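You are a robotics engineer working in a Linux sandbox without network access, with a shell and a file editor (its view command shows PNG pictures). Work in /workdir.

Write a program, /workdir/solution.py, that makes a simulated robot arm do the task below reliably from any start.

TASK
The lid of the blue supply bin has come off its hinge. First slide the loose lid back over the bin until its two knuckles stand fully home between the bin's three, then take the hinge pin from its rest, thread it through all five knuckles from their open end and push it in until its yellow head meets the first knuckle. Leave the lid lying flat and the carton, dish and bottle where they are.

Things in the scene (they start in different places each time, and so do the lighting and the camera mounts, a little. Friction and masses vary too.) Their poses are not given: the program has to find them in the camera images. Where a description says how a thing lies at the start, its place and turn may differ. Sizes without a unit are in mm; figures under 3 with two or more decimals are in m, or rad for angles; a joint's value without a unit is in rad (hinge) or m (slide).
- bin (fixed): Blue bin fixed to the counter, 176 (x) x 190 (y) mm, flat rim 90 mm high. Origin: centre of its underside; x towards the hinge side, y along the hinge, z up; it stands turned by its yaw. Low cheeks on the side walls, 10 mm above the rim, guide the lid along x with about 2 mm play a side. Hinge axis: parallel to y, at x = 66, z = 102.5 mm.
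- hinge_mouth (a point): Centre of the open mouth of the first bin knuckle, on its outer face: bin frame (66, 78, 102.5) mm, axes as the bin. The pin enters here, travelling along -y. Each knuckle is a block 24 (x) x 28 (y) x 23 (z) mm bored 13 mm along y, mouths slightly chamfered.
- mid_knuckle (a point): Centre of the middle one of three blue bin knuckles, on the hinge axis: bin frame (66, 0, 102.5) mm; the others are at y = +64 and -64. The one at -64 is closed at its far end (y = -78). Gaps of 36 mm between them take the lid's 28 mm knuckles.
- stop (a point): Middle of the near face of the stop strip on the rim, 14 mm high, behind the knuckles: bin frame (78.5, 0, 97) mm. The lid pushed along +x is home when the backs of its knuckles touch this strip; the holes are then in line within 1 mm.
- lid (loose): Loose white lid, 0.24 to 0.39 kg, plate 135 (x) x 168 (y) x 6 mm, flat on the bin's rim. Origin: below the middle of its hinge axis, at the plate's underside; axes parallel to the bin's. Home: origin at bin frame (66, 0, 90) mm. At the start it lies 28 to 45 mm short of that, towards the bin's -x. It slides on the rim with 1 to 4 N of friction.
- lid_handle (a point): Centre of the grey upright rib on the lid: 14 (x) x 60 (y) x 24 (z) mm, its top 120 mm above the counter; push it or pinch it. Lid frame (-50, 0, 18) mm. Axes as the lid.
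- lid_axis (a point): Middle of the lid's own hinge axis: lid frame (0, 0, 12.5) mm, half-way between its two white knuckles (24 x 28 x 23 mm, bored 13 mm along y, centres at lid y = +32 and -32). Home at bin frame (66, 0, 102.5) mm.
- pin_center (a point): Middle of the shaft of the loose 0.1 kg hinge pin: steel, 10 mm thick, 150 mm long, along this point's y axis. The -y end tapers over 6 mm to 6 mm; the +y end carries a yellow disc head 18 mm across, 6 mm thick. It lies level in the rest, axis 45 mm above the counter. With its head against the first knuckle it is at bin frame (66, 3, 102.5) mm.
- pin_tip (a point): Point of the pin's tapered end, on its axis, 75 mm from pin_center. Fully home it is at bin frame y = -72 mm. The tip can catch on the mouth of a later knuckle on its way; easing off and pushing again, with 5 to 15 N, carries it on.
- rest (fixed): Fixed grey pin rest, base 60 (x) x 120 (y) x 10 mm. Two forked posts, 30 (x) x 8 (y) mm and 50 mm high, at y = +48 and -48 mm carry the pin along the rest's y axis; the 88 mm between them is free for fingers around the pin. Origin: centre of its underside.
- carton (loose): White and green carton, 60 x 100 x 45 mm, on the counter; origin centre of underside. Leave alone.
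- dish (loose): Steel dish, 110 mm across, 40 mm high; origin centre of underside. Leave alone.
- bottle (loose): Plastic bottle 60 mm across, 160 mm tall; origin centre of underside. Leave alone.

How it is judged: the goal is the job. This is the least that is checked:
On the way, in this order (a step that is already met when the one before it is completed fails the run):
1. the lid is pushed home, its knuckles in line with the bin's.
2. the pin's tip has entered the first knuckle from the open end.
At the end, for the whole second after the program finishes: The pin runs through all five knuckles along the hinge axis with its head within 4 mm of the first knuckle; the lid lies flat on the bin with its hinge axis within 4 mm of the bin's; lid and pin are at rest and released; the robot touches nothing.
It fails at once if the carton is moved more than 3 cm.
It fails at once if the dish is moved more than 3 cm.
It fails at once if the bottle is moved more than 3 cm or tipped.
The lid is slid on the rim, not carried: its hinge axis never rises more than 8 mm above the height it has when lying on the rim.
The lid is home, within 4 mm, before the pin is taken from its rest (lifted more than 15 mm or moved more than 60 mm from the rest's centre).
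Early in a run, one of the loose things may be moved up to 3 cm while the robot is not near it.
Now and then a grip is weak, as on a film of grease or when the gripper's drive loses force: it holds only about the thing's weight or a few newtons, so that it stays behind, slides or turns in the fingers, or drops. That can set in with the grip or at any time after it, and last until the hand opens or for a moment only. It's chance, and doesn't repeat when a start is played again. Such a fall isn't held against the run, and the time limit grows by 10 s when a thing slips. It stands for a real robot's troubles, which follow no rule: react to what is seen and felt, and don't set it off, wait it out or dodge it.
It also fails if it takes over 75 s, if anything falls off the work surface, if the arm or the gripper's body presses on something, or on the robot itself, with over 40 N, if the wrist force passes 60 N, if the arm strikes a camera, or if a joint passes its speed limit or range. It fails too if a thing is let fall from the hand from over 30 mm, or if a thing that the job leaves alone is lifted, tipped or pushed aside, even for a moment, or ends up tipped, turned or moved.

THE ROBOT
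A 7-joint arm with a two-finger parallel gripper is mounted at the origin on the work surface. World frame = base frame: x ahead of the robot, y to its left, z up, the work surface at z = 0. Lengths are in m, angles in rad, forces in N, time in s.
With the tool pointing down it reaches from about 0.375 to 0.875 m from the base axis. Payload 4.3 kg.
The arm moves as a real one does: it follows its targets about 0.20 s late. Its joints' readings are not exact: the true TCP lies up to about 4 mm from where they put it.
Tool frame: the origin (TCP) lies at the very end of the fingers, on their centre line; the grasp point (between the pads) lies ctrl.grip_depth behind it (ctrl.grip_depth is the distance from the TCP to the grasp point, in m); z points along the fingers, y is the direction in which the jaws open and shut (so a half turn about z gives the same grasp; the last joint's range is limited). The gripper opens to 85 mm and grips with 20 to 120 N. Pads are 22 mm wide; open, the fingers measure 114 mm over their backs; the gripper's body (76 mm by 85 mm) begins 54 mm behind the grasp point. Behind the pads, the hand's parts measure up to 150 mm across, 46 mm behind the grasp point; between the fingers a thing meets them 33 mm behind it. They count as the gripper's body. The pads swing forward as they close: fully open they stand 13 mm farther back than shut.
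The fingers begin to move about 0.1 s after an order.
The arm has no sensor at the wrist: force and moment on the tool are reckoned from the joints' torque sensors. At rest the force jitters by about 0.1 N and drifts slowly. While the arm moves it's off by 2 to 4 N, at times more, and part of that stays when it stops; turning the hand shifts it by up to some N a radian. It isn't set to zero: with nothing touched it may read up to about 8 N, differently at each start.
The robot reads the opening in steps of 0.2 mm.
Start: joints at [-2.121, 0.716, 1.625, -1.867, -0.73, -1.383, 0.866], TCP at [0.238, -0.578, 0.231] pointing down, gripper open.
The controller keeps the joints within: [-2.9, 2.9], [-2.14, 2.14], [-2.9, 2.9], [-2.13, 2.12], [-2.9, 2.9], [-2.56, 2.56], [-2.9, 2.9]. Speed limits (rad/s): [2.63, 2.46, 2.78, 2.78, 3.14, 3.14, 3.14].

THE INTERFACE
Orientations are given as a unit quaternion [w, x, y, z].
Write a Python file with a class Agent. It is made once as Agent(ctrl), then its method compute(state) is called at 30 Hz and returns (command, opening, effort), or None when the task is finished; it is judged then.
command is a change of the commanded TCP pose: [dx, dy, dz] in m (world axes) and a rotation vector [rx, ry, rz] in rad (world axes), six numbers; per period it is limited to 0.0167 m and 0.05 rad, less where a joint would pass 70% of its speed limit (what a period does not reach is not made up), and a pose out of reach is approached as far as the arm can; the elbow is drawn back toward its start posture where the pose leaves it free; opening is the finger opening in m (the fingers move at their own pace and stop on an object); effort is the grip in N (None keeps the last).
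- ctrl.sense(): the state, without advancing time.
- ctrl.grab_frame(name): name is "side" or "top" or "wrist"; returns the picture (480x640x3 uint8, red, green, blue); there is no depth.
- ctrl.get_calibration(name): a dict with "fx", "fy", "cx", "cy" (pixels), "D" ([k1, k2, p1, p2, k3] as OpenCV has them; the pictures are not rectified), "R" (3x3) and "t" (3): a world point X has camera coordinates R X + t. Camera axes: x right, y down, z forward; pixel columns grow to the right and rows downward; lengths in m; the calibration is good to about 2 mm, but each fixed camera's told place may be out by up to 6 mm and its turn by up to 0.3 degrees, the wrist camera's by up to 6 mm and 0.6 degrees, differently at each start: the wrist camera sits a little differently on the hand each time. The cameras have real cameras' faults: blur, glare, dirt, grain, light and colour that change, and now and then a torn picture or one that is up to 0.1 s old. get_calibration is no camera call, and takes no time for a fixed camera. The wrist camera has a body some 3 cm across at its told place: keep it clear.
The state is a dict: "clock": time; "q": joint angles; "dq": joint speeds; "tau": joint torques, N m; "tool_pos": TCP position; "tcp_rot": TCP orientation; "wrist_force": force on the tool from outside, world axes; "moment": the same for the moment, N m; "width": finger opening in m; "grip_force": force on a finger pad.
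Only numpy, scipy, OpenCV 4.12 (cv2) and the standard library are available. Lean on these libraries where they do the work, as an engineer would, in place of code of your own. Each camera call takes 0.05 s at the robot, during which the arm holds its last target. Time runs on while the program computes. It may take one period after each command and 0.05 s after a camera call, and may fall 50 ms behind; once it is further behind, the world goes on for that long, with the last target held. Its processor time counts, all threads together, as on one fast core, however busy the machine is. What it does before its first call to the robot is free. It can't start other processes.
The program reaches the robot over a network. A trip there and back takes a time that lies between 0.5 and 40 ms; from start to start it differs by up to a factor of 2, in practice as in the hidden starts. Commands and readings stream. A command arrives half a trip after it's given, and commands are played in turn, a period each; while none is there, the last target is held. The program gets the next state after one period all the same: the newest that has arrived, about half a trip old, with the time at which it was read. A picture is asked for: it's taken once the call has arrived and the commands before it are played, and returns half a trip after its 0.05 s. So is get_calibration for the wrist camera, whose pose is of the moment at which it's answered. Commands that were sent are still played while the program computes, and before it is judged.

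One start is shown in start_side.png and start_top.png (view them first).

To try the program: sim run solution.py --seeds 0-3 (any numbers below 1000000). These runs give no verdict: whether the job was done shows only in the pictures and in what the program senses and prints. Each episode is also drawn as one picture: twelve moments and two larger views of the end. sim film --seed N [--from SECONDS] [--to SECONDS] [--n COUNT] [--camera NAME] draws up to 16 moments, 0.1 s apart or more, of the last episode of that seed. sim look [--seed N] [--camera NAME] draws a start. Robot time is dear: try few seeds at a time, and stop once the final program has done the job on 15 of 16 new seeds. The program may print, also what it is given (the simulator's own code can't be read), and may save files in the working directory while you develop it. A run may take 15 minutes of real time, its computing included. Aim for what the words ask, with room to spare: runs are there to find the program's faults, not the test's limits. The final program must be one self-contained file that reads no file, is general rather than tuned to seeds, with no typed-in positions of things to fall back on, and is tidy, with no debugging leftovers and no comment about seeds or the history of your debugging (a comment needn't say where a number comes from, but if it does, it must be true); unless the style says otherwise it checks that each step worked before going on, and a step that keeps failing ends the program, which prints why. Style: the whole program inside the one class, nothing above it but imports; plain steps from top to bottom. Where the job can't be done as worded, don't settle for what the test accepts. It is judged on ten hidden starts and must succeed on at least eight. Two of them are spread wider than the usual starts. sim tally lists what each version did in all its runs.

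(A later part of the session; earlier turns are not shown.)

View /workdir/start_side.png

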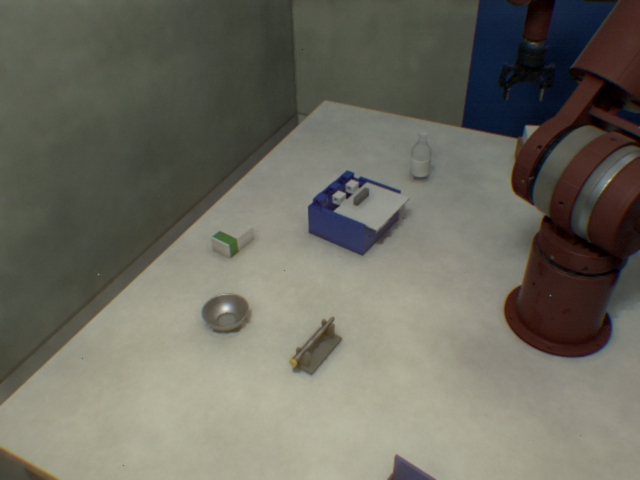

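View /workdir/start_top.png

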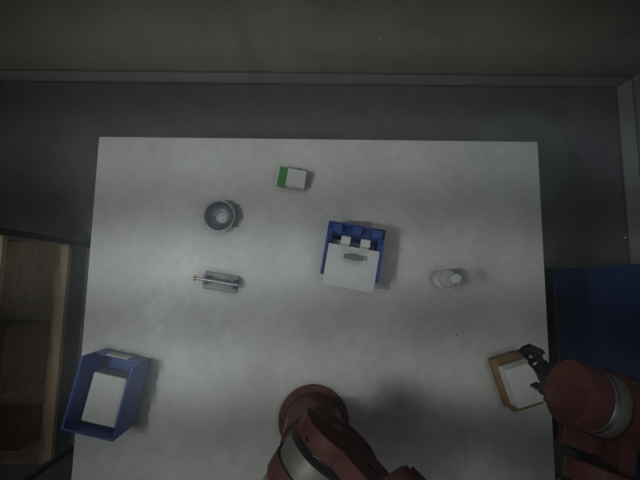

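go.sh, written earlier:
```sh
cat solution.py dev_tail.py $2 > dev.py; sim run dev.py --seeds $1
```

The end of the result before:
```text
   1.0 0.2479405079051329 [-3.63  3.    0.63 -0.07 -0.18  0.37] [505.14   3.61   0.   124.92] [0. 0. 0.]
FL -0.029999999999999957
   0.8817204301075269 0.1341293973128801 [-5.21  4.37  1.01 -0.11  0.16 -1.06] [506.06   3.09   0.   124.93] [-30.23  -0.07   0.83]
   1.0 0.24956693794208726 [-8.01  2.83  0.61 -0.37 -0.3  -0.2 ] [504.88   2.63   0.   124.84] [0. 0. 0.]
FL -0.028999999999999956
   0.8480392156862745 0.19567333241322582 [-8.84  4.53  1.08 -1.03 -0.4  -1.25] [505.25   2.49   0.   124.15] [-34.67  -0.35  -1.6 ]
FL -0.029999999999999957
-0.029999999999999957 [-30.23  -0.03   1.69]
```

```bash
cd /workdir; sed -i 's/f_scale=0.7, ftol=1e-4, max_nfev=15/f_scale=0.7, ftol=1e-5, max_nfev=60/; s/np.tile(\[0.02, 0.004, 0.02\]/np.tile([0.003, 0.002, 0.01]/' solution.py; time python3 off3.py 2>&1 | grep -v WARN
```

```text
2810 3 [1.0, 0.85, 1.0, 0.87, 1.0, 0.96] [-0.035   0.0009 -0.0003] [-0.0349  0.0008  0.0019] [ 0.0002 -0.0003  0.0015] [-0.0013  0.0072  0.0018 -0.0006  0.0034  0.0033]
9295 3 [1.0, 0.94, 1.0, 0.92, 0.99, 0.91] [-0.0352 -0.0001 -0.0005] [-0.0347 -0.0002  0.0016] [-0.0003  0.0007  0.0051] [-0.0028  0.0048  0.0014 -0.0027 -0.0031  0.0061]
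4877 3 [1.0, 0.96, 1.0, 0.95, 1.0, 1.0] [-0.0282  0.0006  0.0008] [-0.0284  0.0003 -0.0004] [-0.0001  0.0025  0.0014] [-0.0017 -0.005  -0.0005  0.0037  0.001  -0.0039]
5572 3 [1.0, 0.91, 1.0, 0.89, 1.0, 0.99] [-0.0443 -0.0001 -0.0011] [-0.0445  0.0001 -0.0022] [ 0.0001  0.0001 -0.0018] [ 0.0021 -0.0073 -0.0015  0.0057 -0.0037  0.0011]
7435 3 [1.0, 0.9, 1.0, 0.88, 1.0, 0.93] [-0.0395  0.0012 -0.0008] [-0.0376  0.001   0.0043] [-0.      0.0006  0.0048] [-0.0094  0.0037  0.001  -0.0031 -0.0017  0.0002]
8696 3 [1.0, 0.88, 1.0, 0.85, 1.0, 1.0] [-0.0302 -0.      0.0022] [-0.0299 -0.0003 -0.0009] [-0.0001 -0.0007 -0.0033] [-0.0026  0.0027  0.0006 -0.0004  0.0014 -0.001 ]
2481 3 [1.0, 0.86, 1.0, 0.92, 1.0, 0.89] [-0.0331  0.0012 -0.0002] [-0.0333  0.001  -0.0015] [-0.0001  0.0003 -0.0015] [ 0.0059 -0.0013 -0.      0.0049  0.0017 -0.0023]
0308 3 [1.0, 0.95, 1.0, 0.91, 1.0, 1.0] [-0.0366  0.     -0.0005] [-0.0369 -0.0005 -0.001 ] [-0.0001  0.0011  0.0005] [-0.003  -0.0057 -0.0006 -0.0026  0.0014  0.0038]
5936 3 [1.0, 0.9, 1.0, 0.94, 1.0, 1.0] [-0.043   0.0009 -0.0004] [-0.0432  0.0007 -0.0014] [-0.0001  0.0013 -0.0024] [-0.0004  0.0045  0.0012  0.003   0.0039  0.0029]
0754 3 [1.0, 0.92, 1.0, 0.97, 1.0, 0.92] [-0.0442  0.0013 -0.0008] [-0.044   0.001   0.0014] [0.     0.0004 0.0001] [ 0.0048  0.0079  0.0016  0.0006  0.0006 -0.0014]
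3339 3 [1.0, 0.88, 1.0, 0.88, 1.0, 1.0] [-0.0346 -0.0007  0.0006] [-0.0349 -0.0007 -0.0012] [ 0.0001 -0.0007  0.0003] [-0.0054 -0.0129 -0.0014 -0.0007 -0.     -0.0036]
0034 3 [1.0, 0.96, 1.0, 0.94, 1.0, 1.0] [-0.0333  0.0001  0.0004] [-0.0329  0.     -0.0004] [0.     0.0013 0.0008] [ 0.0004 -0.0084 -0.0017  0.0051  0.0032 -0.0008]
5436 3 [1.0, 0.87, 1.0, 0.9, 1.0, 1.0] [-0.0387 -0.0005  0.0007] [-0.0388 -0.0007 -0.0008] [ 0.0002 -0.0006 -0.0008] [ 0.0006 -0.0112 -0.0017  0.004   0.0001 -0.0043]
9095 3 [1.0, 0.93, 1.0, 0.93, 1.0, 0.97] [-0.0414  0.     -0.0004] [-0.0418  0.0001 -0.0007] [ 0.0001 -0.0003 -0.0008] [ 0.0011 -0.0021 -0.0003  0.0023 -0.0018 -0.005 ]
9075 3 [0.99, 0.96, 1.0, 0.96, 1.0, 0.99] [-0.0345 -0.0009 -0.0016] [-0.0346 -0.001   0.0004] [ 0.0001 -0.0008 -0.0007] [-0.0039  0.0047  0.0011 -0.0001  0.0037 -0.0026]
1564 3 [1.0, 0.92, 1.0, 0.92, 1.0, 0.98] [-0.0286  0.0006  0.0022] [-0.0291  0.0001  0.0017] [ 0.     -0.0007 -0.0007] [ 0.0007  0.0039  0.0011 -0.0001  0.0042 -0.0015]
8421 3 [1.0, 0.92, 1.0, 0.94, 1.0, 0.99] [-0.0399  0.0003  0.0002] [-0.04    0.0003  0.0003] [ 0.0004 -0.0003  0.0019] [ 0.0071 -0.0003 -0.0001 -0.0027  0.0023  0.0017]

real	0m7.672s
user	0m8.005s
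sys	0m0.281s
```

```bash
cd /workdir; cp solution.py with_notes.py; python3 - <<'E'
import re,glob,numpy as np
src=open('with_notes.py').read().replace("best, best_misfit = np.r_[centre, self.bin[2], yaw], misfit","best, best_misfit = np.r_[centre, self.bin[2], yaw], misfit; print('  bin',round(misfit,3),end='')").replace("                best_score = score\n","                best_score = score; print('  head',round(float(score),2),round(len(rows)*pixel_size**2*1e6),end='')\n")
g={};exec(src,g);from ld import load
for f in sorted(glob.glob('d/r_*'))[-22:]:
    fr,_=load(f);a=g['Agent'](None);V=lambda x:dict(x[3],image=x[2].astype('f4'))
    t=[x for x in fr if x[0]=='find_bin'];s=[x for x in fr if x[0]=='spot_head']
    if t and s: a.blue_outline(V(t[0]),3);a.find_head(V(s[0]),.045);print('  n',len(t),len(s))
s=open('solution.py').read()
s=s.replace("    def note(self, *a):\n        pass\n\n","");s=re.sub(r" *self\.note\(.*\n","",s)
def rep(a,b):
    global s
    assert a in s,a
    s=s.replace(a,b)
rep("# the pin's balance point, where it is gripped","# where it is gripped, near its balance point")
rep("Grips the pin at its balance point","Grips the pin near its balance point")
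rep('''turn=0))
            self.opening = 0.085
''','''turn=0))
''')
rep('''        for x, y in ((0.05, 0.20), (-0.10, 0.30), (0.10, 0.05), (0.0, 0.45)):
            for name''','''        for lookout in (None, (0.05, 0.20), (-0.10, 0.30), (0.10, 0.05)):
            if lookout:
                yield from self.move(self.over_bin(*lookout, 0.30))
            for name''')
rep('''            yield from self.move(self.over_bin(x, y, 0.30))
''','')
rep('''            if abs(pitch + 0.015) < 0.08:
''','''
            # In the rest, or flat on the counter, its height and slope are known exactly.
            if abs(pitch) < 0.09:
''')
rep("(self.HEAD_RADIUS, -0.027)","(self.HEAD_RADIUS, self.LYING_PITCH)")
rep('''    HEAD_TO_TIP =''','''    LYING_PITCH = -0.027        # rad, with head and tip on the counter
    HEAD_TO_TIP =''')
rep('''                if place[0] < 0.15 or not''','''                # Only what is ahead of the arm and within its reach counts.
                if place[0] < 0.15 or not''')
rep("        count, labels, stats, _ = cv2","        _, labels, stats, _ = cv2")
rep('''        """The pin's yellow head, taken to lie at height z, or None."""''','''        """The pin's yellow head, taken to lie at height z, or None. Colours are judged against
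        the picture's brighter parts, which are mostly the counter."""''')
rep("    def force(self, samples=2):\n","    def force(self, samples=2):\n")
open('solution.py','w').write(s)
E
grep -n "note\|seed" solution.py; awk 'length>112' solution.py; sed -n 215,345p solution.py
```

```text
  bin 0.013  head 0.32 244  n 1 5
  bin 0.007  head 0.33 264  n 1 1
  bin 0.013  head 0.32 252  n 1 1
  bin 0.008  head 0.35 259  n 1 1
  bin 0.007  head 0.33 264  n 1 1
  bin 0.007  head 0.2 185  head 0.3 200  n 1 1
  bin 0.007  head 0.31 194  n 1 5
  bin 0.004  head 0.3 186  n 1 1
  bin 0.005  head 0.3 224  n 1 1
  bin 0.008  head 0.11 221  head 0.3 269  n 1 2
  bin 0.006  head 0.21 140  n 1 2
  bin 0.011  head 0.35 242  n 1 2
  bin 0.036  head 0.11 171  head 0.31 272  n 1 2
  bin 0.007  head 0.37 310  n 1 1
  bin 0.007  head 0.12 179  head 0.3 219  n 1 1
  bin 0.005  head 0.11 239  head 0.19 103  n 1 1
  bin 0.009  head 0.35 259  n 1 1
  bin 0.008  head 0.34 275  n 1 1
  bin 0.007  head 0.13 232  head 0.3 256  n 1 1
  bin 0.002  head 0.2 148  n 1 1
  bin 0.013  head 0.31 271  n 1 1
            for view, lid, (points, on_lid, found, normal, _) in zip(views, values[10:].reshape(-1, 3), matches):
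        level = self.HINGE_Z - self.depth
        if not self.pin_in_place():
            return None
        yield from self.move(self.over_bin(self.HINGE_X, 0.068 + self.HOLD_FROM_TIP, level + 0.04))
        if not self.pin_in_place():
            return None
        tip = yield from self.sight_tip_and_hinge()
        if tip is None:
            return None
        ahead, aside = tip
        x, y = self.HINGE_X + aside, self.MOUTH_Y + ahead
        yield from self.move(self.over_bin(x, y + 0.012, level + 0.028), settle=False)
        yield from self.move(self.over_bin(x, y + 0.008, level), fine=True, duration=0.9)
        return ahead if self.pin_in_place() else None

    def thread_pin(self, ahead):
        """Threads the held pin in as far as the fingers allow and lets go. Returns the y of its
        head in the bin's frame, or None if it would not go in."""
        inward = -self.bin_axis(1)
        standoff = self.pose.copy()
        other_aims = [(0, 0.004), (0, -0.004), (0, 0.008), (0.0035, 0), (-0.0035, 0)]
        self.tare()
        for _ in range(8):
            over_rim = self.pose[2] > self.RIM_Z + 0.002
            end = self.MOUTH_Y + self.PAD_HALF_WIDTH + (0.008 if over_rim else 0.020)
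            left = self.in_bin(self.pose[:3])[1] - end
            caught = yield from self.push(inward, left, speed=0.016, limit=8, give=True)
            entered = self.MOUTH_Y + ahead - self.in_bin(self.pose[:3])[1]
            if not caught or entered > 0.05:
                break
            if entered > 0.008:                         # on a later mouth: ease off, push again
                yield from self.shift(-0.004 * inward)
            elif not other_aims or self.head_shift()[1] > 0.008:
                break
            else:                                       # on the first knuckle's face: aim anew
                x, z = other_aims.pop(0)
                yield from self.move(standoff + np.r_[x * self.bin_axis(0) + z * self.UP, 0, 0])
                self.tare()
        yield from self.wait(0.3)
        slid = self.head_shift()[0] if self.holding() else 0.0
        entered += slid if slid < -0.01 else 0.0
        if entered < 0.025:
            yield from self.move(standoff + np.r_[-0.01 * inward, 0, 0], settle=False, duration=1.5)
            return None
        self.opening = 0.022
        yield from self.wait(0.3)
        yield from self.shift(0.03 * self.UP)
        return self.MOUTH_Y + self.HEAD_TO_TIP - entered

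    def put_back(self):
        """Sets a pin that has shifted in the fingers down where it was picked up. Held lightly,
        it turns level again as it touches."""
        clearance = min(0.015 + 1.2 * self.head_shift(unseen=0.07)[1], 0.12)
        yield from self.shift(max(0.0, 0.11 + clearance - self.pose[2]) * self.UP)
        yield from self.move(np.r_[self.picked_at[:2], self.pose[2], self.picked_at[3:]], settle=False)
        if self.holding():
            self.effort = 20.0
            yield from self.move(self.picked_at + np.r_[clearance * self.UP, 0, 0], fine=True)
            self.tare()
            yield from self.push(-self.UP, clearance - 0.004, speed=0.015, limit=10)
            yield from self.wait(0.2)
        self.opening = 0.024
        yield from self.wait(0.4)

    def push_pin_home(self, head_y):
        """Pushes on the pin's head with shut fingers. False if the pin is not in the hinge."""
        home = self.MOUTH_Y + self.HEAD_THICKNESS / 2
        contact = self.HEAD_THICKNESS / 2 + self.PAD_HALF_WIDTH
        inward = -self.bin_axis(1)
        self.opening = 0.0
        for _ in range(4):
            yield from self.move(self.over_bin(self.HINGE_X, head_y + 0.06, 0.125))
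            droop = (head_y - home) * (0.07 if head_y < 0.19 else 0.13)
            near = self.in_world([self.HINGE_X, head_y, self.HINGE_Z - droop])
            head = self.seek_head("wrist", near, within=0.045)
            if head is None and self.seek_head("side", near, within=0.03) is None:
                return False
            head_x, head_y, head_z = self.in_bin(near if head is None else head)
            if head_y < home + 0.003:
                yield from self.shift(0.05 * self.UP)
                yield from self.wait(0.3)
                return True

            # The head rises as the pin goes in; the fingers follow it and end above the rim.
            end = self.in_world([self.HINGE_X, home + contact, self.RIM_Z + 0.0065])
            low = min(head_z - 0.003, end[2]) if head_y > 0.12 else end[2]
            yield from self.move(self.over_bin(head_x, head_y + contact + 0.009, low))
            self.tare()
            for speed in (0.018, 0.008, 0.008, 0.008):
                way = end - self.pose[:3]
                length = np.linalg.norm(way)
                caught = yield from self.push(way / length, length - 0.003, speed, limit=11)
                if not caught:
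                    yield from self.push(inward, 0.009, speed=0.006, limit=9)
                head_y = self.in_bin(self.state["tool_pos"])[1] - contact
                yield from self.shift(-0.005 * inward, duration=0.4)
                if head_y < home + 0.003:
                    break
        raise RuntimeError("the pin does not go all the way in")

    def holding(self):
        return 0.004 < self.state["width"] < 0.014

    def pin_in_place(self):
        """Whether the pin is still in the fingers, lying as it was gripped."""
        return self.holding() and any(self.head_shift()[1] < 0.012 for _ in range(2))

    def clear_of_bin(self, pose):
        """Whether the wide parts of the hand stay out of the bin's outline at this pose."""
        parts = [(x, y, -0.07) for x in (-0.02, 0.02) for y in (-0.062, 0, 0.062)]
        parts += [(x, y, -0.075) for x in (-0.038, 0.038) for y in (-0.042, 0.042)]
        places = self.in_bin(self.rotation(pose).apply(parts) + pose[:3])
        return not np.any(np.all(np.abs(places) < [0.088, 0.095, 0.10], axis=1))

    # ------------------------------------------------------------------ frames

    @staticmethod
    def rotation(pose):
        """Tool orientation: fingers down, x along the heading and raised by the pitch."""
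        return Rotation.from_euler("ZYX", [pose[3], -pose[4], np.pi])

    @staticmethod
    def direction(heading, pitch):
        return np.stack(np.broadcast_arrays(np.cos(heading) * np.cos(pitch),
                                            np.sin(heading) * np.cos(pitch), np.sin(pitch)), -1)

    @staticmethod
    def hand(position, heading, pitch=0.0):
        """A hand pose, its heading unwrapped into the range the last joint can serve."""
        bearing = np.arctan2(position[1], position[0])
        twist = (bearing - heading + 2.9) % (2 * np.pi) - 2.9
```

```bash
cd /workdir; python3 - <<'E'
import re,glob,numpy as np,cv2
src=open('solution.py').read().replace("            if (score > best_score","            CAND.append((score,len(rows)*pixel_size**2*1e6,max(np.ptp(rows), np.ptp(columns)) * pixel_size,place,centres[label],np.median(red[box][rows,columns]/green[box][rows,columns]),np.median(green[box][rows,columns])))\n            if (score > best_score")
g={'CAND':[]};exec(src,g);from ld import load;T=[]
for f in sorted(glob.glob('d/r_*'))[-22:]:
    fr,_=load(f);a=g['Agent'](None);V=lambda x:dict(x[3],image=x[2].astype('f4'))
    s=[x for x in fr if x[0]=='spot_head']
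    if not s: continue
    g['CAND'].clear();a.find_head(V(s[0]),.045)
    for c in g['CAND']:
        if c[0]>.1 and c[2]<.032:
            print(f[-8:-4],'%.2f %.0f %.3f'%c[:3],c[3].round(2),'r/g %.2f g %.2f'%c[5:])
            if c[0]<.25: T.append(cv2.resize(cv2.getRectSubPix(s[0][2][...,::-1].copy(),(60,60),tuple(c[4])),(240,240)))
while len(T)%6:T.append(T[0]*0)
cv2.imwrite('m.png',np.vstack([np.hstack(T[i:i+6]) for i in range(0,len(T),6)]))
E
```

View /workdir/m.png

```text
0888 0.32 244 0.016 [0.59 0.34 0.04] r/g 1.14 g 0.73
6120 0.33 264 0.017 [0.47 0.38 0.05] r/g 1.10 g 0.77
7001 0.32 252 0.016 [0.58 0.34 0.05] r/g 1.14 g 0.73
7402 0.35 259 0.017 [0.35 0.33 0.05] r/g 1.06 g 0.82
2810 0.33 264 0.017 [0.47 0.38 0.05] r/g 1.10 g 0.76
9295 0.20 185 0.020 [ 0.23 -0.63  0.05] r/g 1.37 g 0.31
9295 0.11 86 0.012 [ 0.63 -0.38  0.05] r/g 1.14 g 0.73
9295 0.30 200 0.014 [0.6  0.27 0.05] r/g 1.13 g 0.68
4877 0.31 194 0.015 [0.42 0.4  0.05] r/g 1.16 g 0.70
5572 0.30 186 0.015 [0.46 0.45 0.05] r/g 1.09 g 0.82
7435 0.30 224 0.015 [0.41 0.41 0.05] r/g 1.11 g 0.72
8696 0.11 221 0.025 [ 0.69 -0.41  0.05] r/g 1.15 g 0.66
8696 0.30 269 0.016 [0.32 0.43 0.05] r/g 1.15 g 0.50
2481 0.21 140 0.014 [0.55 0.29 0.05] r/g 1.11 g 0.81
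0308 0.35 242 0.017 [0.41 0.36 0.05] r/g 1.07 g 0.75
5936 0.11 171 0.029 [ 0.6  -0.51  0.04] r/g 1.18 g 0.30
5936 0.31 272 0.017 [0.46 0.44 0.04] r/g 1.05 g 0.74
0754 0.37 310 0.020 [0.44 0.27 0.05] r/g 1.14 g 0.70
3339 0.12 179 0.027 [ 0.66 -0.54  0.05] r/g 1.19 g 0.78
3339 0.30 219 0.015 [0.43 0.31 0.05] r/g 1.13 g 0.56
0034 0.11 239 0.026 [ 0.66 -0.46  0.05] r/g 1.19 g 0.72
0034 0.19 103 0.009 [0.6  0.37 0.05] r/g 1.12 g 0.71
5436 0.35 259 0.016 [0.41 0.47 0.05] r/g 1.15 g 0.54
9095 0.34 275 0.016 [0.5  0.24 0.04] r/g 1.12 g 0.71
9075 0.13 232 0.028 [ 0.63 -0.42  0.05] r/g 1.16 g 0.74
9075 0.11 152 0.016 [0.78 0.35 0.05] r/g 1.13 g 0.86
9075 0.30 256 0.018 [0.53 0.47 0.05] r/g 1.15 g 0.47
1564 0.20 148 0.012 [0.59 0.23 0.04] r/g 1.04 g 0.89
8421 0.31 271 0.016 [0.44 0.45 0.05] r/g 1.23 g 0.47
```

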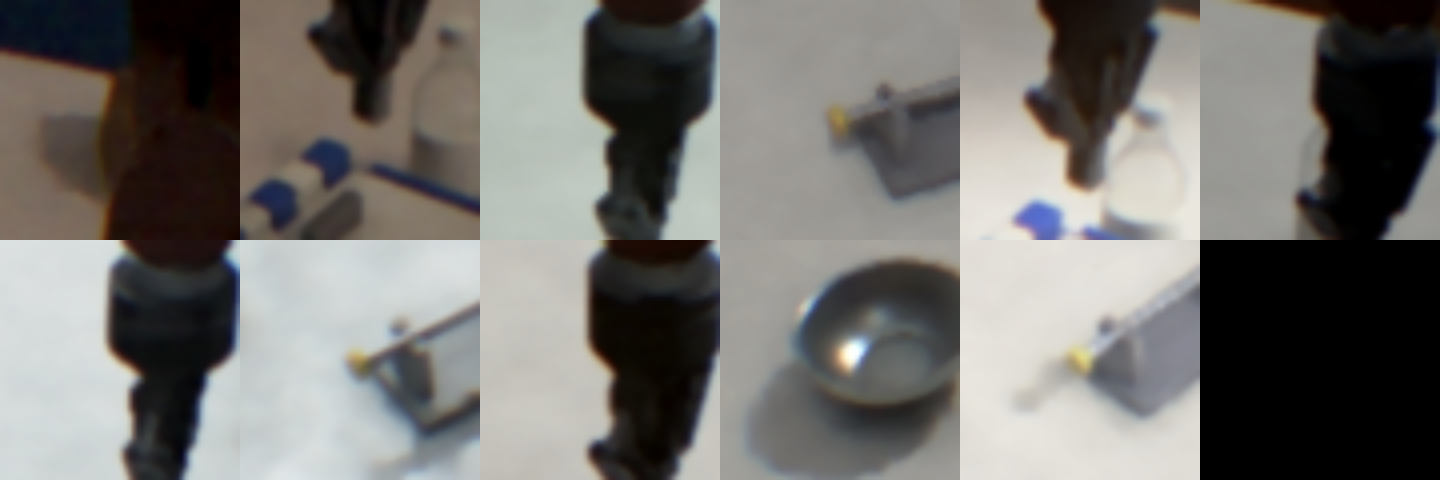

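```bash
cd /workdir; python3 - <<'E'
s=open('solution.py').read()
def rep(a,b):
    global s
    assert a in s,a
    s=s.replace(a,b)
rep("red > 1.4 * green","red > 1.33 * green")
rep('''            score = np.median(values[rows, columns])
''','''            score = np.median(values[rows, columns])
            if self.in_bin(place)[1] < -0.1:    # behind the hinge's closed end, only a clear find counts
                score /= 2
''')
rep('''        for _ in range(4):
            head = yield from self.spot_head()
''','''        for cameras in (("side", "side", "wrist", "top"), ("wrist",)) * 2:
            head = yield from self.spot_head(cameras)
''')
rep('''    def spot_head(self):
        """Rough place of the pin's head, from whichever camera sees it."""''','''    def spot_head(self, cameras):
        """Rough place of the pin's head, from the first of the cameras to see it."""''')
rep('''for name in ("side", "side", "wrist", "top"):''',"for name in cameras:")
rep("(None, (0.05, 0.20), (-0.10, 0.30), (0.10, 0.05))","(None, (0.0, 0.33), (0.0, 0.52), (0.05, 0.12))")
rep('''            for view, lid, (points, on_lid, found, normal, _) in zip(views, values[10:].reshape(-1, 3), matches):
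''','''            for view, lid, match in zip(views, values[10:].reshape(-1, 3), matches):
                points, on_lid, found, normal, _ = match
''')
open('solution.py','w').write(s)
import glob,numpy as np
src=s.replace("                best_score = score\n","                best_score = score; self.sc=(round(float(score),2),round(len(rows)*pixel_size**2*1e6),centres[label].astype(int).tolist())\n")
g={};exec(src,g);from ld import load
for f in sorted(glob.glob('d/r_*'))[-19:]:
    fr,_=load(f);a=g['Agent'](None);V=lambda x:dict(x[3],image=x[2].astype('f4'));o=[]
    for x in fr:
        if x[0] in('survey_bin','spot_head') or (x[0]=='seek_head' and x[1]=='wrist'):
            a.bin=x[6];a.sc=None;a.find_head(V(x),.045 if x[4]['tool_pos'][2]>.15 else .1);o.append((x[0][:2],)+a.sc if a.sc else x[0][:2])
    print(f[-8:-4],*o[:9])
E
```

```text
7402 su su ('su', 0.11, 53, [283, 308]) ('sp', 0.35, 259, [355, 356])
2810 su su su ('sp', 0.33, 264, [292, 358])
9295 su su su ('sp', 0.3, 200, [253, 310]) ('se', 0.29, 116, [362, 257]) ('se', 0.28, 114, [265, 265]) ('se', 0.33, 93, [296, 205]) ('se', 0.31, 56, [296, 215])
4877 su su su ('sp', 0.31, 194, [293, 382]) ('se', 0.29, 125, [374, 272]) ('se', 0.28, 117, [421, 267]) ('se', 0.22, 65, [300, 217]) ('se', 0.22, 39, [298, 227]) ('se', 0.2, 38, [299, 226])
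5572 su su su ('sp', 0.3, 186, [279, 389]) ('se', 0.28, 108, [366, 262]) ('se', 0.28, 114, [304, 258]) ('se', 0.33, 103, [310, 208]) ('se', 0.31, 59, [305, 212])
7435 su su su ('sp', 0.3, 224, [307, 371]) ('se', 0.28, 120, [368, 269]) ('se', 0.27, 111, [278, 266]) ('se', 0.3, 115, [295, 215]) ('se', 0.25, 54, [294, 224]) ('se', 0.25, 53, [294, 225])
8696 su su su ('sp', 0.3, 270, [347, 410]) ('se', 0.3, 140, [359, 279]) ('se', 0.31, 144, [238, 268]) ('sp', 0.3, 282, [348, 409]) ('se', 0.3, 138, [358, 281]) ('se', 0.31, 145, [235, 269])
2481 su su su ('sp', 0.21, 140, [281, 313]) ('se', 0.2, 104, [370, 244]) ('se', 0.23, 111, [345, 265]) ('sp', 0.26, 174, [301, 318]) ('se', 0.23, 86, [356, 211]) ('se', 0.22, 103, [271, 263])
0308 su su su ('sp', 0.35, 242, [318, 361]) ('se', 0.28, 116, [354, 261]) ('se', 0.29, 127, [234, 269]) ('sp', 0.29, 187, [308, 260]) ('se', 0.3, 91, [320, 200]) ('se', 0.27, 95, [402, 259])
5936 su su su ('sp', 0.31, 272, [278, 375]) ('se', 0.27, 128, [377, 275]) ('se', 0.3, 134, [261, 270]) ('sp', 0.25, 242, [278, 374]) ('se', 0.27, 129, [376, 276]) ('se', 0.3, 136, [264, 271])
5972
0754 su su su ('sp', 0.37, 310, [321, 330]) ('se', 0.28, 123, [365, 267]) ('se', 0.29, 127, [387, 262]) ('se', 0.32, 101, [304, 153]) ('se', 0.29, 84, [302, 162])
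3339 su su su ('sp', 0.3, 219, [323, 341]) ('se', 0.15, 105, [348, 269]) ('se', 0.32, 139, [247, 267]) ('se', 0.35, 117, [287, 157]) ('se', 0.33, 83, [285, 163])
0034 su su su ('sp', 0.19, 103, [235, 343]) ('se', 0.29, 119, [369, 275]) ('se', 0.29, 124, [356, 266]) ('se', 0.33, 117, [307, 163]) ('se', 0.31, 74, [305, 169])
5436 su su su ('sp', 0.35, 259, [305, 391]) ('se', 0.34, 163, [368, 263]) ('se', 0.33, 154, [257, 264]) ('se', 0.37, 126, [307, 155]) ('se', 0.33, 80, [298, 160])
9095 su su su ('sp', 0.34, 275, [305, 312]) ('se', 0.3, 124, [369, 271]) ('se', 0.31, 129, [255, 263]) ('se', 0.34, 107, [302, 145]) ('se', 0.32, 86, [297, 154])
9075 su su su ('sp', 0.3, 256, [243, 382]) ('se', 0.31, 151, [375, 281]) ('se', 0.3, 149, [415, 273]) ('se', 0.36, 128, [300, 171]) ('se', 0.32, 79, [294, 173])
1564 su su su ('sp', 0.2, 148, [279, 293]) ('se', 0.25, 114, [365, 264]) ('se', 0.28, 125, [285, 267]) ('se', 0.28, 117, [303, 167]) ('se', 0.25, 78, [298, 170])
8421 su su su ('sp', 0.31, 271, [279, 388]) ('se', 0.31, 141, [372, 264]) ('se', 0.3, 137, [386, 265]) ('se', 0.35, 120, [295, 160]) ('se', 0.29, 74, [289, 165])
```

```bash
cd /workdir; sed -i 's/best, best_score = None, 0.1$/best, best_score = None, 0.12/' solution.py; grep -n "best_score = None" solution.py; sim run solution.py --seeds 100-107 | grep -v -e printed
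```

```text
641:        best, best_score = None, 0.12
seed 100: ran (49.41 s, 0.62 s of it while the program computed)
  peaks (forces smoothed over 0.04 s; joint_speed as a share of its limit): {'wrist_N': 24.49, 'joint_speed': 0.55}
    Done: the lid is home and the pin is through all five knuckles.
seed 101: stopped at 75.00 s: out of time (75.0 s, 0.79 s of it while the program computed)
  peaks (forces smoothed over 0.04 s; joint_speed as a share of its limit): {'wrist_N': 44.53, 'joint_speed': 0.61}
seed 102: ran (48.24 s, 0.82 s of it while the program computed)
  peaks (forces smoothed over 0.04 s; joint_speed as a share of its limit): {'wrist_N': 17.34, 'joint_speed': 0.63}
    Done: the lid is home and the pin is through all five knuckles.
seed 103: ran (49.22 s, 0.61 s of it while the program computed)
  peaks (forces smoothed over 0.04 s; joint_speed as a share of its limit): {'wrist_N': 20.55, 'joint_speed': 0.69}
    Done: the lid is home and the pin is through all five knuckles.
seed 104: stopped at 29.17 s: the force at the wrist passed 60 N (29.17 s, 0.57 s of it while the program computed)
  peaks (forces smoothed over 0.04 s; joint_speed as a share of its limit): {'wrist_N': 62.25, 'joint_speed': 0.62}
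seed 105: ran (49.37 s, 0.72 s of it while the program computed)
  peaks (forces smoothed over 0.04 s; joint_speed as a share of its limit): {'wrist_N': 32.65, 'joint_speed': 0.58}
    Done: the lid is home and the pin is through all five knuckles.
seed 106: ran (50.58 s, 0.54 s of it while the program computed)
  peaks (forces smoothed over 0.04 s; joint_speed as a share of its limit): {'wrist_N': 20.96, 'joint_speed': 0.6}
    Done: the lid is home and the pin is through all five knuckles.
seed 107: ran (49.02 s, 0.58 s of it while the program computed)
  peaks (forces smoothed over 0.04 s; joint_speed as a share of its limit): {'wrist_N': 17.77, 'joint_speed': 0.63}
    Done: the lid is home and the pin is through all five knuckles.
seed 100 drawn, picture: /workdir/pics/film_38_100.png
seed 101 drawn, picture: /workdir/pics/film_38_101.png
seed 102 drawn, picture: /workdir/pics/film_38_102.png
seed 103 drawn, picture: /workdir/pics/film_38_103.png
seed 104 drawn, picture: /workdir/pics/film_38_104.png
seed 105 drawn, picture: /workdir/pics/film_38_105.png
seed 106 drawn, picture: /workdir/pics/film_38_106.png
seed 107 drawn, picture: /workdir/pics/film_38_107.png
8 run
```

```bash
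cd /workdir; cat > h_trace.py <<'E'

Dev=Agent
class Agent(Dev): pass
def wrap(n):
    f=getattr(Base,n)
    import inspect
    def show(s,r):
        try: print(f"{s.state['clock']:.1f}",n,np.round(np.hstack(r),4) if isinstance(r,tuple) else (np.round(r,4) if isinstance(r,(np.ndarray,float)) else r),'w %.1f F %.0f'%(s.state['width']*1e3,s.state['grip_force']),*([s.in_bin(s.state['tool_pos']).round(4),(s.force()-s.zero).round(1)] if n=='push' else []))
        except Exception: print(n,r)
    if inspect.isgeneratorfunction(f):
        def g(s,*a,**k):
            r=yield from f(s,*a,**k); show(s,r); return r
    else:
        def g(s,*a,**k):
            r=f(s,*a,**k); show(s,r); return r
    setattr(Agent,n,g)
for n in 'find_bin close_lid spot_head sight_pin find_pin pick_pin head_shift sight_tip_and_hinge carry_pin push thread_pin put_back push_pin_home'.split(): wrap(n)
E
sh go.sh 101,104 h_trace.py
```

View /workdir/pics/film_38_101.png

View /workdir/pics/film_38_104.png

```text
seed 101: ran (93.56 s, 1.21 s of it while the program computed)
  peaks (forces smoothed over 0.04 s; joint_speed as a share of its limit): {'wrist_N': 36.83, 'joint_speed': 0.61}
  printed:
    d/r_1799216148139836063.pkl
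    6.5 find_bin [-0.0415  0.0001  0.0117] w 85.0 F 0
    10.8 push False w 0.0 F 0 [-0.0117 -0.0005  0.1072] [-0.7 -1.7 -2.5]
    12.2 push True w 0.0 F 4 [-0.0004 -0.0007  0.1071] [-9.8 -1.9  5.5]
    14.3 close_lid None w 0.0 F 0
    14.3 spot_head [0.6218 0.356  0.045 ] w 0.0 F 0
    17.8 sight_pin [ 0.6343  0.2548  0.3236  0.6163  0.368   0.045  -1.5246] w 85.0 F 0
    19.7 sight_pin [ 0.5435  0.2629  0.3235  0.6207  0.3699  0.045  -1.5316] w 85.0 F 0
    19.7 find_pin [ 0.6181  0.3664  0.0541 -1.5255 -0.0207] w 85.0 F 0
    25.1 push False w 24.0 F 0 [0.1075 0.4121 0.0458] [-1.2  1.   0.1]
    27.3 pick_pin None w 0.0 F 0
    27.3 carry_pin None w 0.0 F 0
    28.1 spot_head [0.6244 0.3566 0.045 ] w 85.0 F 0
    30.2 sight_pin [ 0.6381  0.2551  0.3241  0.6182  0.3696  0.045  -1.5216] w 85.0 F 0
    32.1 sight_pin [ 0.5476  0.2646  0.3235  0.6223  0.3708  0.045  -1.5306] w 85.0 F 0
    32.1 find_pin [ 0.6202  0.3702  0.045  -1.5306  0.    ] w 85.0 F 0
    36.9 pick_pin None w 7.2 F 62
    36.9 head_shift [0.0032 0.0038] w 7.2 F 62
    38.9 head_shift [-0.0026  0.0034] w 7.2 F 62
    39.9 sight_tip_and_hinge [0.0604 0.    ] w 7.2 F 62
    41.9 head_shift [-0.0166  0.0209] w 7.2 F 63
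    41.9 head_shift [-0.0166  0.0209] w 7.2 F 63
    41.9 carry_pin None w 7.2 F 63
    41.9 head_shift [-0.0163  0.0206] w 7.2 F 63
    48.4 push False w 7.2 F 64 [0.1102 0.4156 0.045 ] [1.4 0.4 9.8]
    49.0 put_back None w 24.0 F 0
    50.1 spot_head [0.6248 0.3554 0.045 ] w 85.0 F 0
    52.1 sight_pin [ 0.638   0.2552  0.3241  0.6192  0.3679  0.045  -1.5396] w 85.0 F 0
    54.0 sight_pin [ 0.5479  0.2637  0.3234  0.6229  0.3698  0.045  -1.5466] w 85.0 F 0
    54.0 find_pin [ 0.621   0.3689  0.045  -1.5466  0.    ] w 85.0 F 0
    58.7 pick_pin None w 7.4 F 59
    58.7 head_shift [0.0053 0.0054] w 7.4 F 59
    60.8 head_shift [-0.0025  0.0025] w 7.4 F 59
    61.7 sight_tip_and_hinge [0.0607 0.    ] w 7.4 F 59
    63.7 head_shift [-0.0143  0.0168] w 7.4 F 61
    63.7 head_shift [-0.014   0.0164] w 7.4 F 61
    63.7 carry_pin None w 7.4 F 61
    63.7 head_shift [-0.014   0.0164] w 7.4 F 61
    69.9 push False w 7.4 F 59 [0.1094 0.4142 0.0447] [-1.2 -0.1 -0.7]
    70.5 put_back None w 24.0 F 0
    71.7 spot_head [0.622  0.3555 0.045 ] w 85.0 F 0
    73.5 sight_pin [ 0.6351  0.255   0.324   0.6167  0.3668  0.045  -1.5216] w 85.0 F 0
    75.4 sight_pin [ 0.5448  0.2618  0.3238  0.6206  0.3687  0.045  -1.5266] w 85.0 F 0
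    75.4 find_pin [ 0.6186  0.3678  0.045  -1.5266  0.    ] w 85.0 F 0
    80.2 pick_pin None w 7.2 F 62
    80.2 head_shift [0.0042 0.0042] w 7.2 F 62
    82.3 head_shift [-0.0031  0.0036] w 7.2 F 62
    83.2 sight_tip_and_hinge [0.0604 0.    ] w 7.2 F 62
    85.2 head_shift [-0.0148  0.0185] w 7.2 F 63
    85.2 head_shift [-0.0148  0.0185] w 7.2 F 63
    85.2 carry_pin None w 7.2 F 63
    85.2 head_shift [-0.0148  0.0185] w 7.2 F 63
    91.5 push False w 7.2 F 63 [0.1087 0.413  0.0448] [-1.4  1.3  5.4]
    92.1 put_back None w 24.0 F 0
    Stopped: the pin could not be brought into the hinge in four tries
seed 104: ran (51.25 s, 0.55 s of it while the program computed)
  peaks (forces smoothed over 0.04 s; joint_speed as a share of its limit): {'wrist_N': 18.95, 'joint_speed': 0.61}
  printed:
    d/r_1799216148148854499.pkl
    8.2 find_bin [-0.039   0.0005  0.0015] w 85.0 F 0
    12.8 push False w 0.0 F 1 [-0.0106  0.0012  0.1081] [-1.3  0.2  1. ]
    13.8 push True w -0.0 F 5 [-0.0009  0.0005  0.1077] [-9.7  7.2  9.8]
    16.2 close_lid None w 0.0 F 0
    16.2 spot_head [0.617  0.2614 0.045 ] w 0.0 F 0
    19.8 sight_pin [ 0.6268  0.1595  0.3182  0.6224  0.2646  0.045  -2.1176] w 85.0 F 0
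    21.8 sight_pin [ 0.5581  0.1898  0.3189  0.6252  0.2658  0.045  -2.1156] w 85.0 F 0
    21.8 find_pin [ 0.6238  0.2652  0.045  -2.1156  0.    ] w 85.0 F 0
    26.6 pick_pin None w 7.4 F 59
    26.6 head_shift [-0.      0.0007] w 7.4 F 59
    28.9 head_shift [-0.0031  0.0042] w 7.4 F 59
    28.9 sight_tip_and_hinge [0.0817 0.0014] w 7.4 F 59
    31.5 head_shift [-0.0031  0.0048] w 7.4 F 59
    31.5 carry_pin 0.0817 w 7.4 F 59
    36.0 push False w 7.4 F 59 [0.0668 0.1    0.0952] [-2.9  4.1 -2.3]
    36.3 head_shift [-0.0021  0.0058] w 7.4 F 59
    37.4 thread_pin 0.1703 w 21.9 F 0
    45.7 push False w 0.0 F 0 [0.0657 0.1018 0.0962] [0.9 2.6 0.1]
    46.8 push True w 0.0 F 6 [0.0658 0.0944 0.0966] [ 1.5 11.3 -3.5]
    49.8 push_pin_home True w 0.0 F 0
    Done: the lid is home and the pin is through all five knuckles.
seed 101 drawn, picture: /workdir/pics/film_40_101.png
seed 104 drawn, picture: /workdir/pics/film_40_104.png
2 run
```

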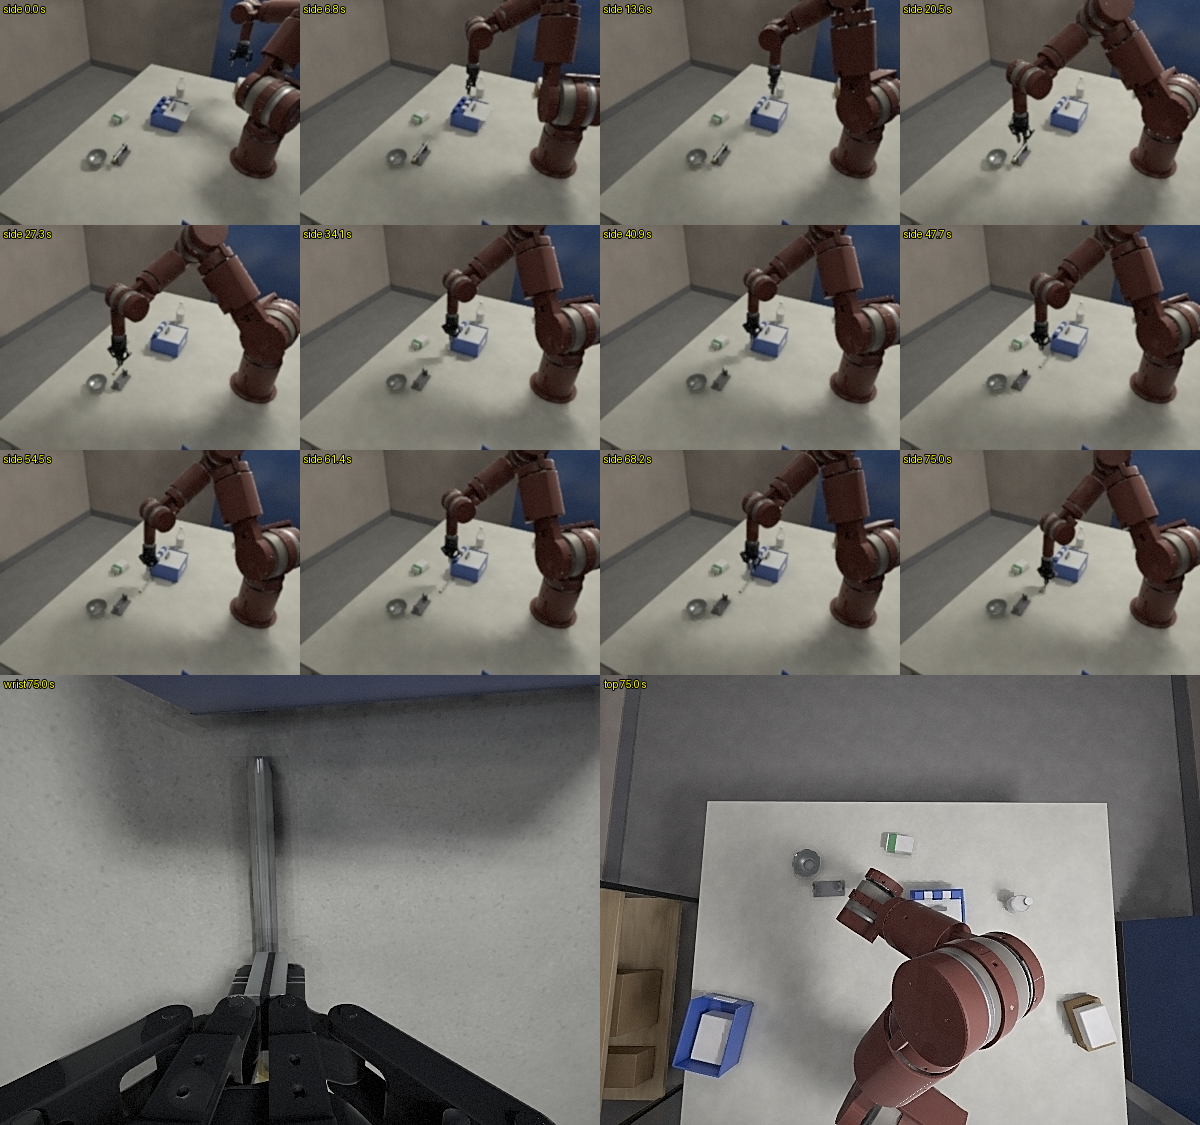

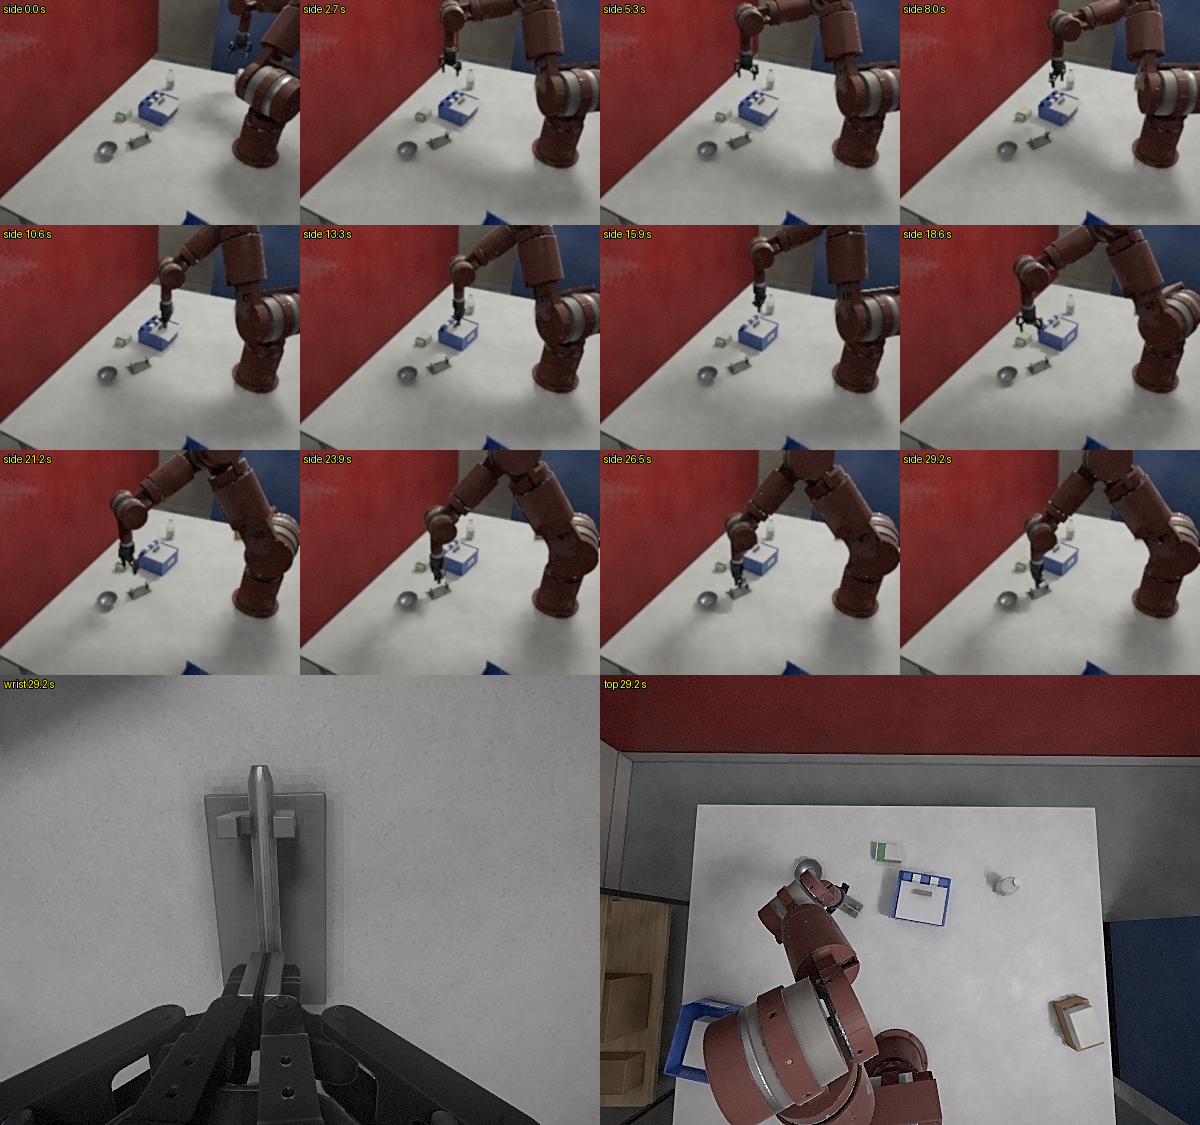

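```bash
cd /workdir; python3 - <<'E'
from ld import load
import numpy as np,cv2
from solution import Agent
fr,log=load('6063');w=[f for f in fr if f[0]=='sight_tip_and_hinge'];print(len(w))
a=Agent(None);x=w[0];v=dict(x[3],image=x[2].astype('f4'));a.mount,a.bin=x[5],x[6];v['lid']=np.zeros(3);print(a.mount,a.bin)
im=x[2][...,::-1].copy();ol,p,_=a.edge_model()
for u in a.project(v,a.place_edges(p,ol,a.bin,v['lid'])):
    if abs(u).max()<2000: cv2.circle(im,(int(u[0]),int(u[1])),1,(0,0,255),-1)
sv=[f[2][...,::-1] for f in fr if f[0]=='survey_bin']
cv2.imwrite('m.png',np.vstack([np.hstack([x[2][...,::-1],im,np.dstack([np.clip(a.blueness(v)*500+60,0,255)]*3).astype('u1')]),np.hstack(sv[:3])]))
E
```

View /workdir/m.png

```text
9
[ 0.01956663  0.06184189  0.00274233 -0.01955097  0.00364273  0.00847512] [ 0.52581501 -0.12065119  0.          0.03045915]
```

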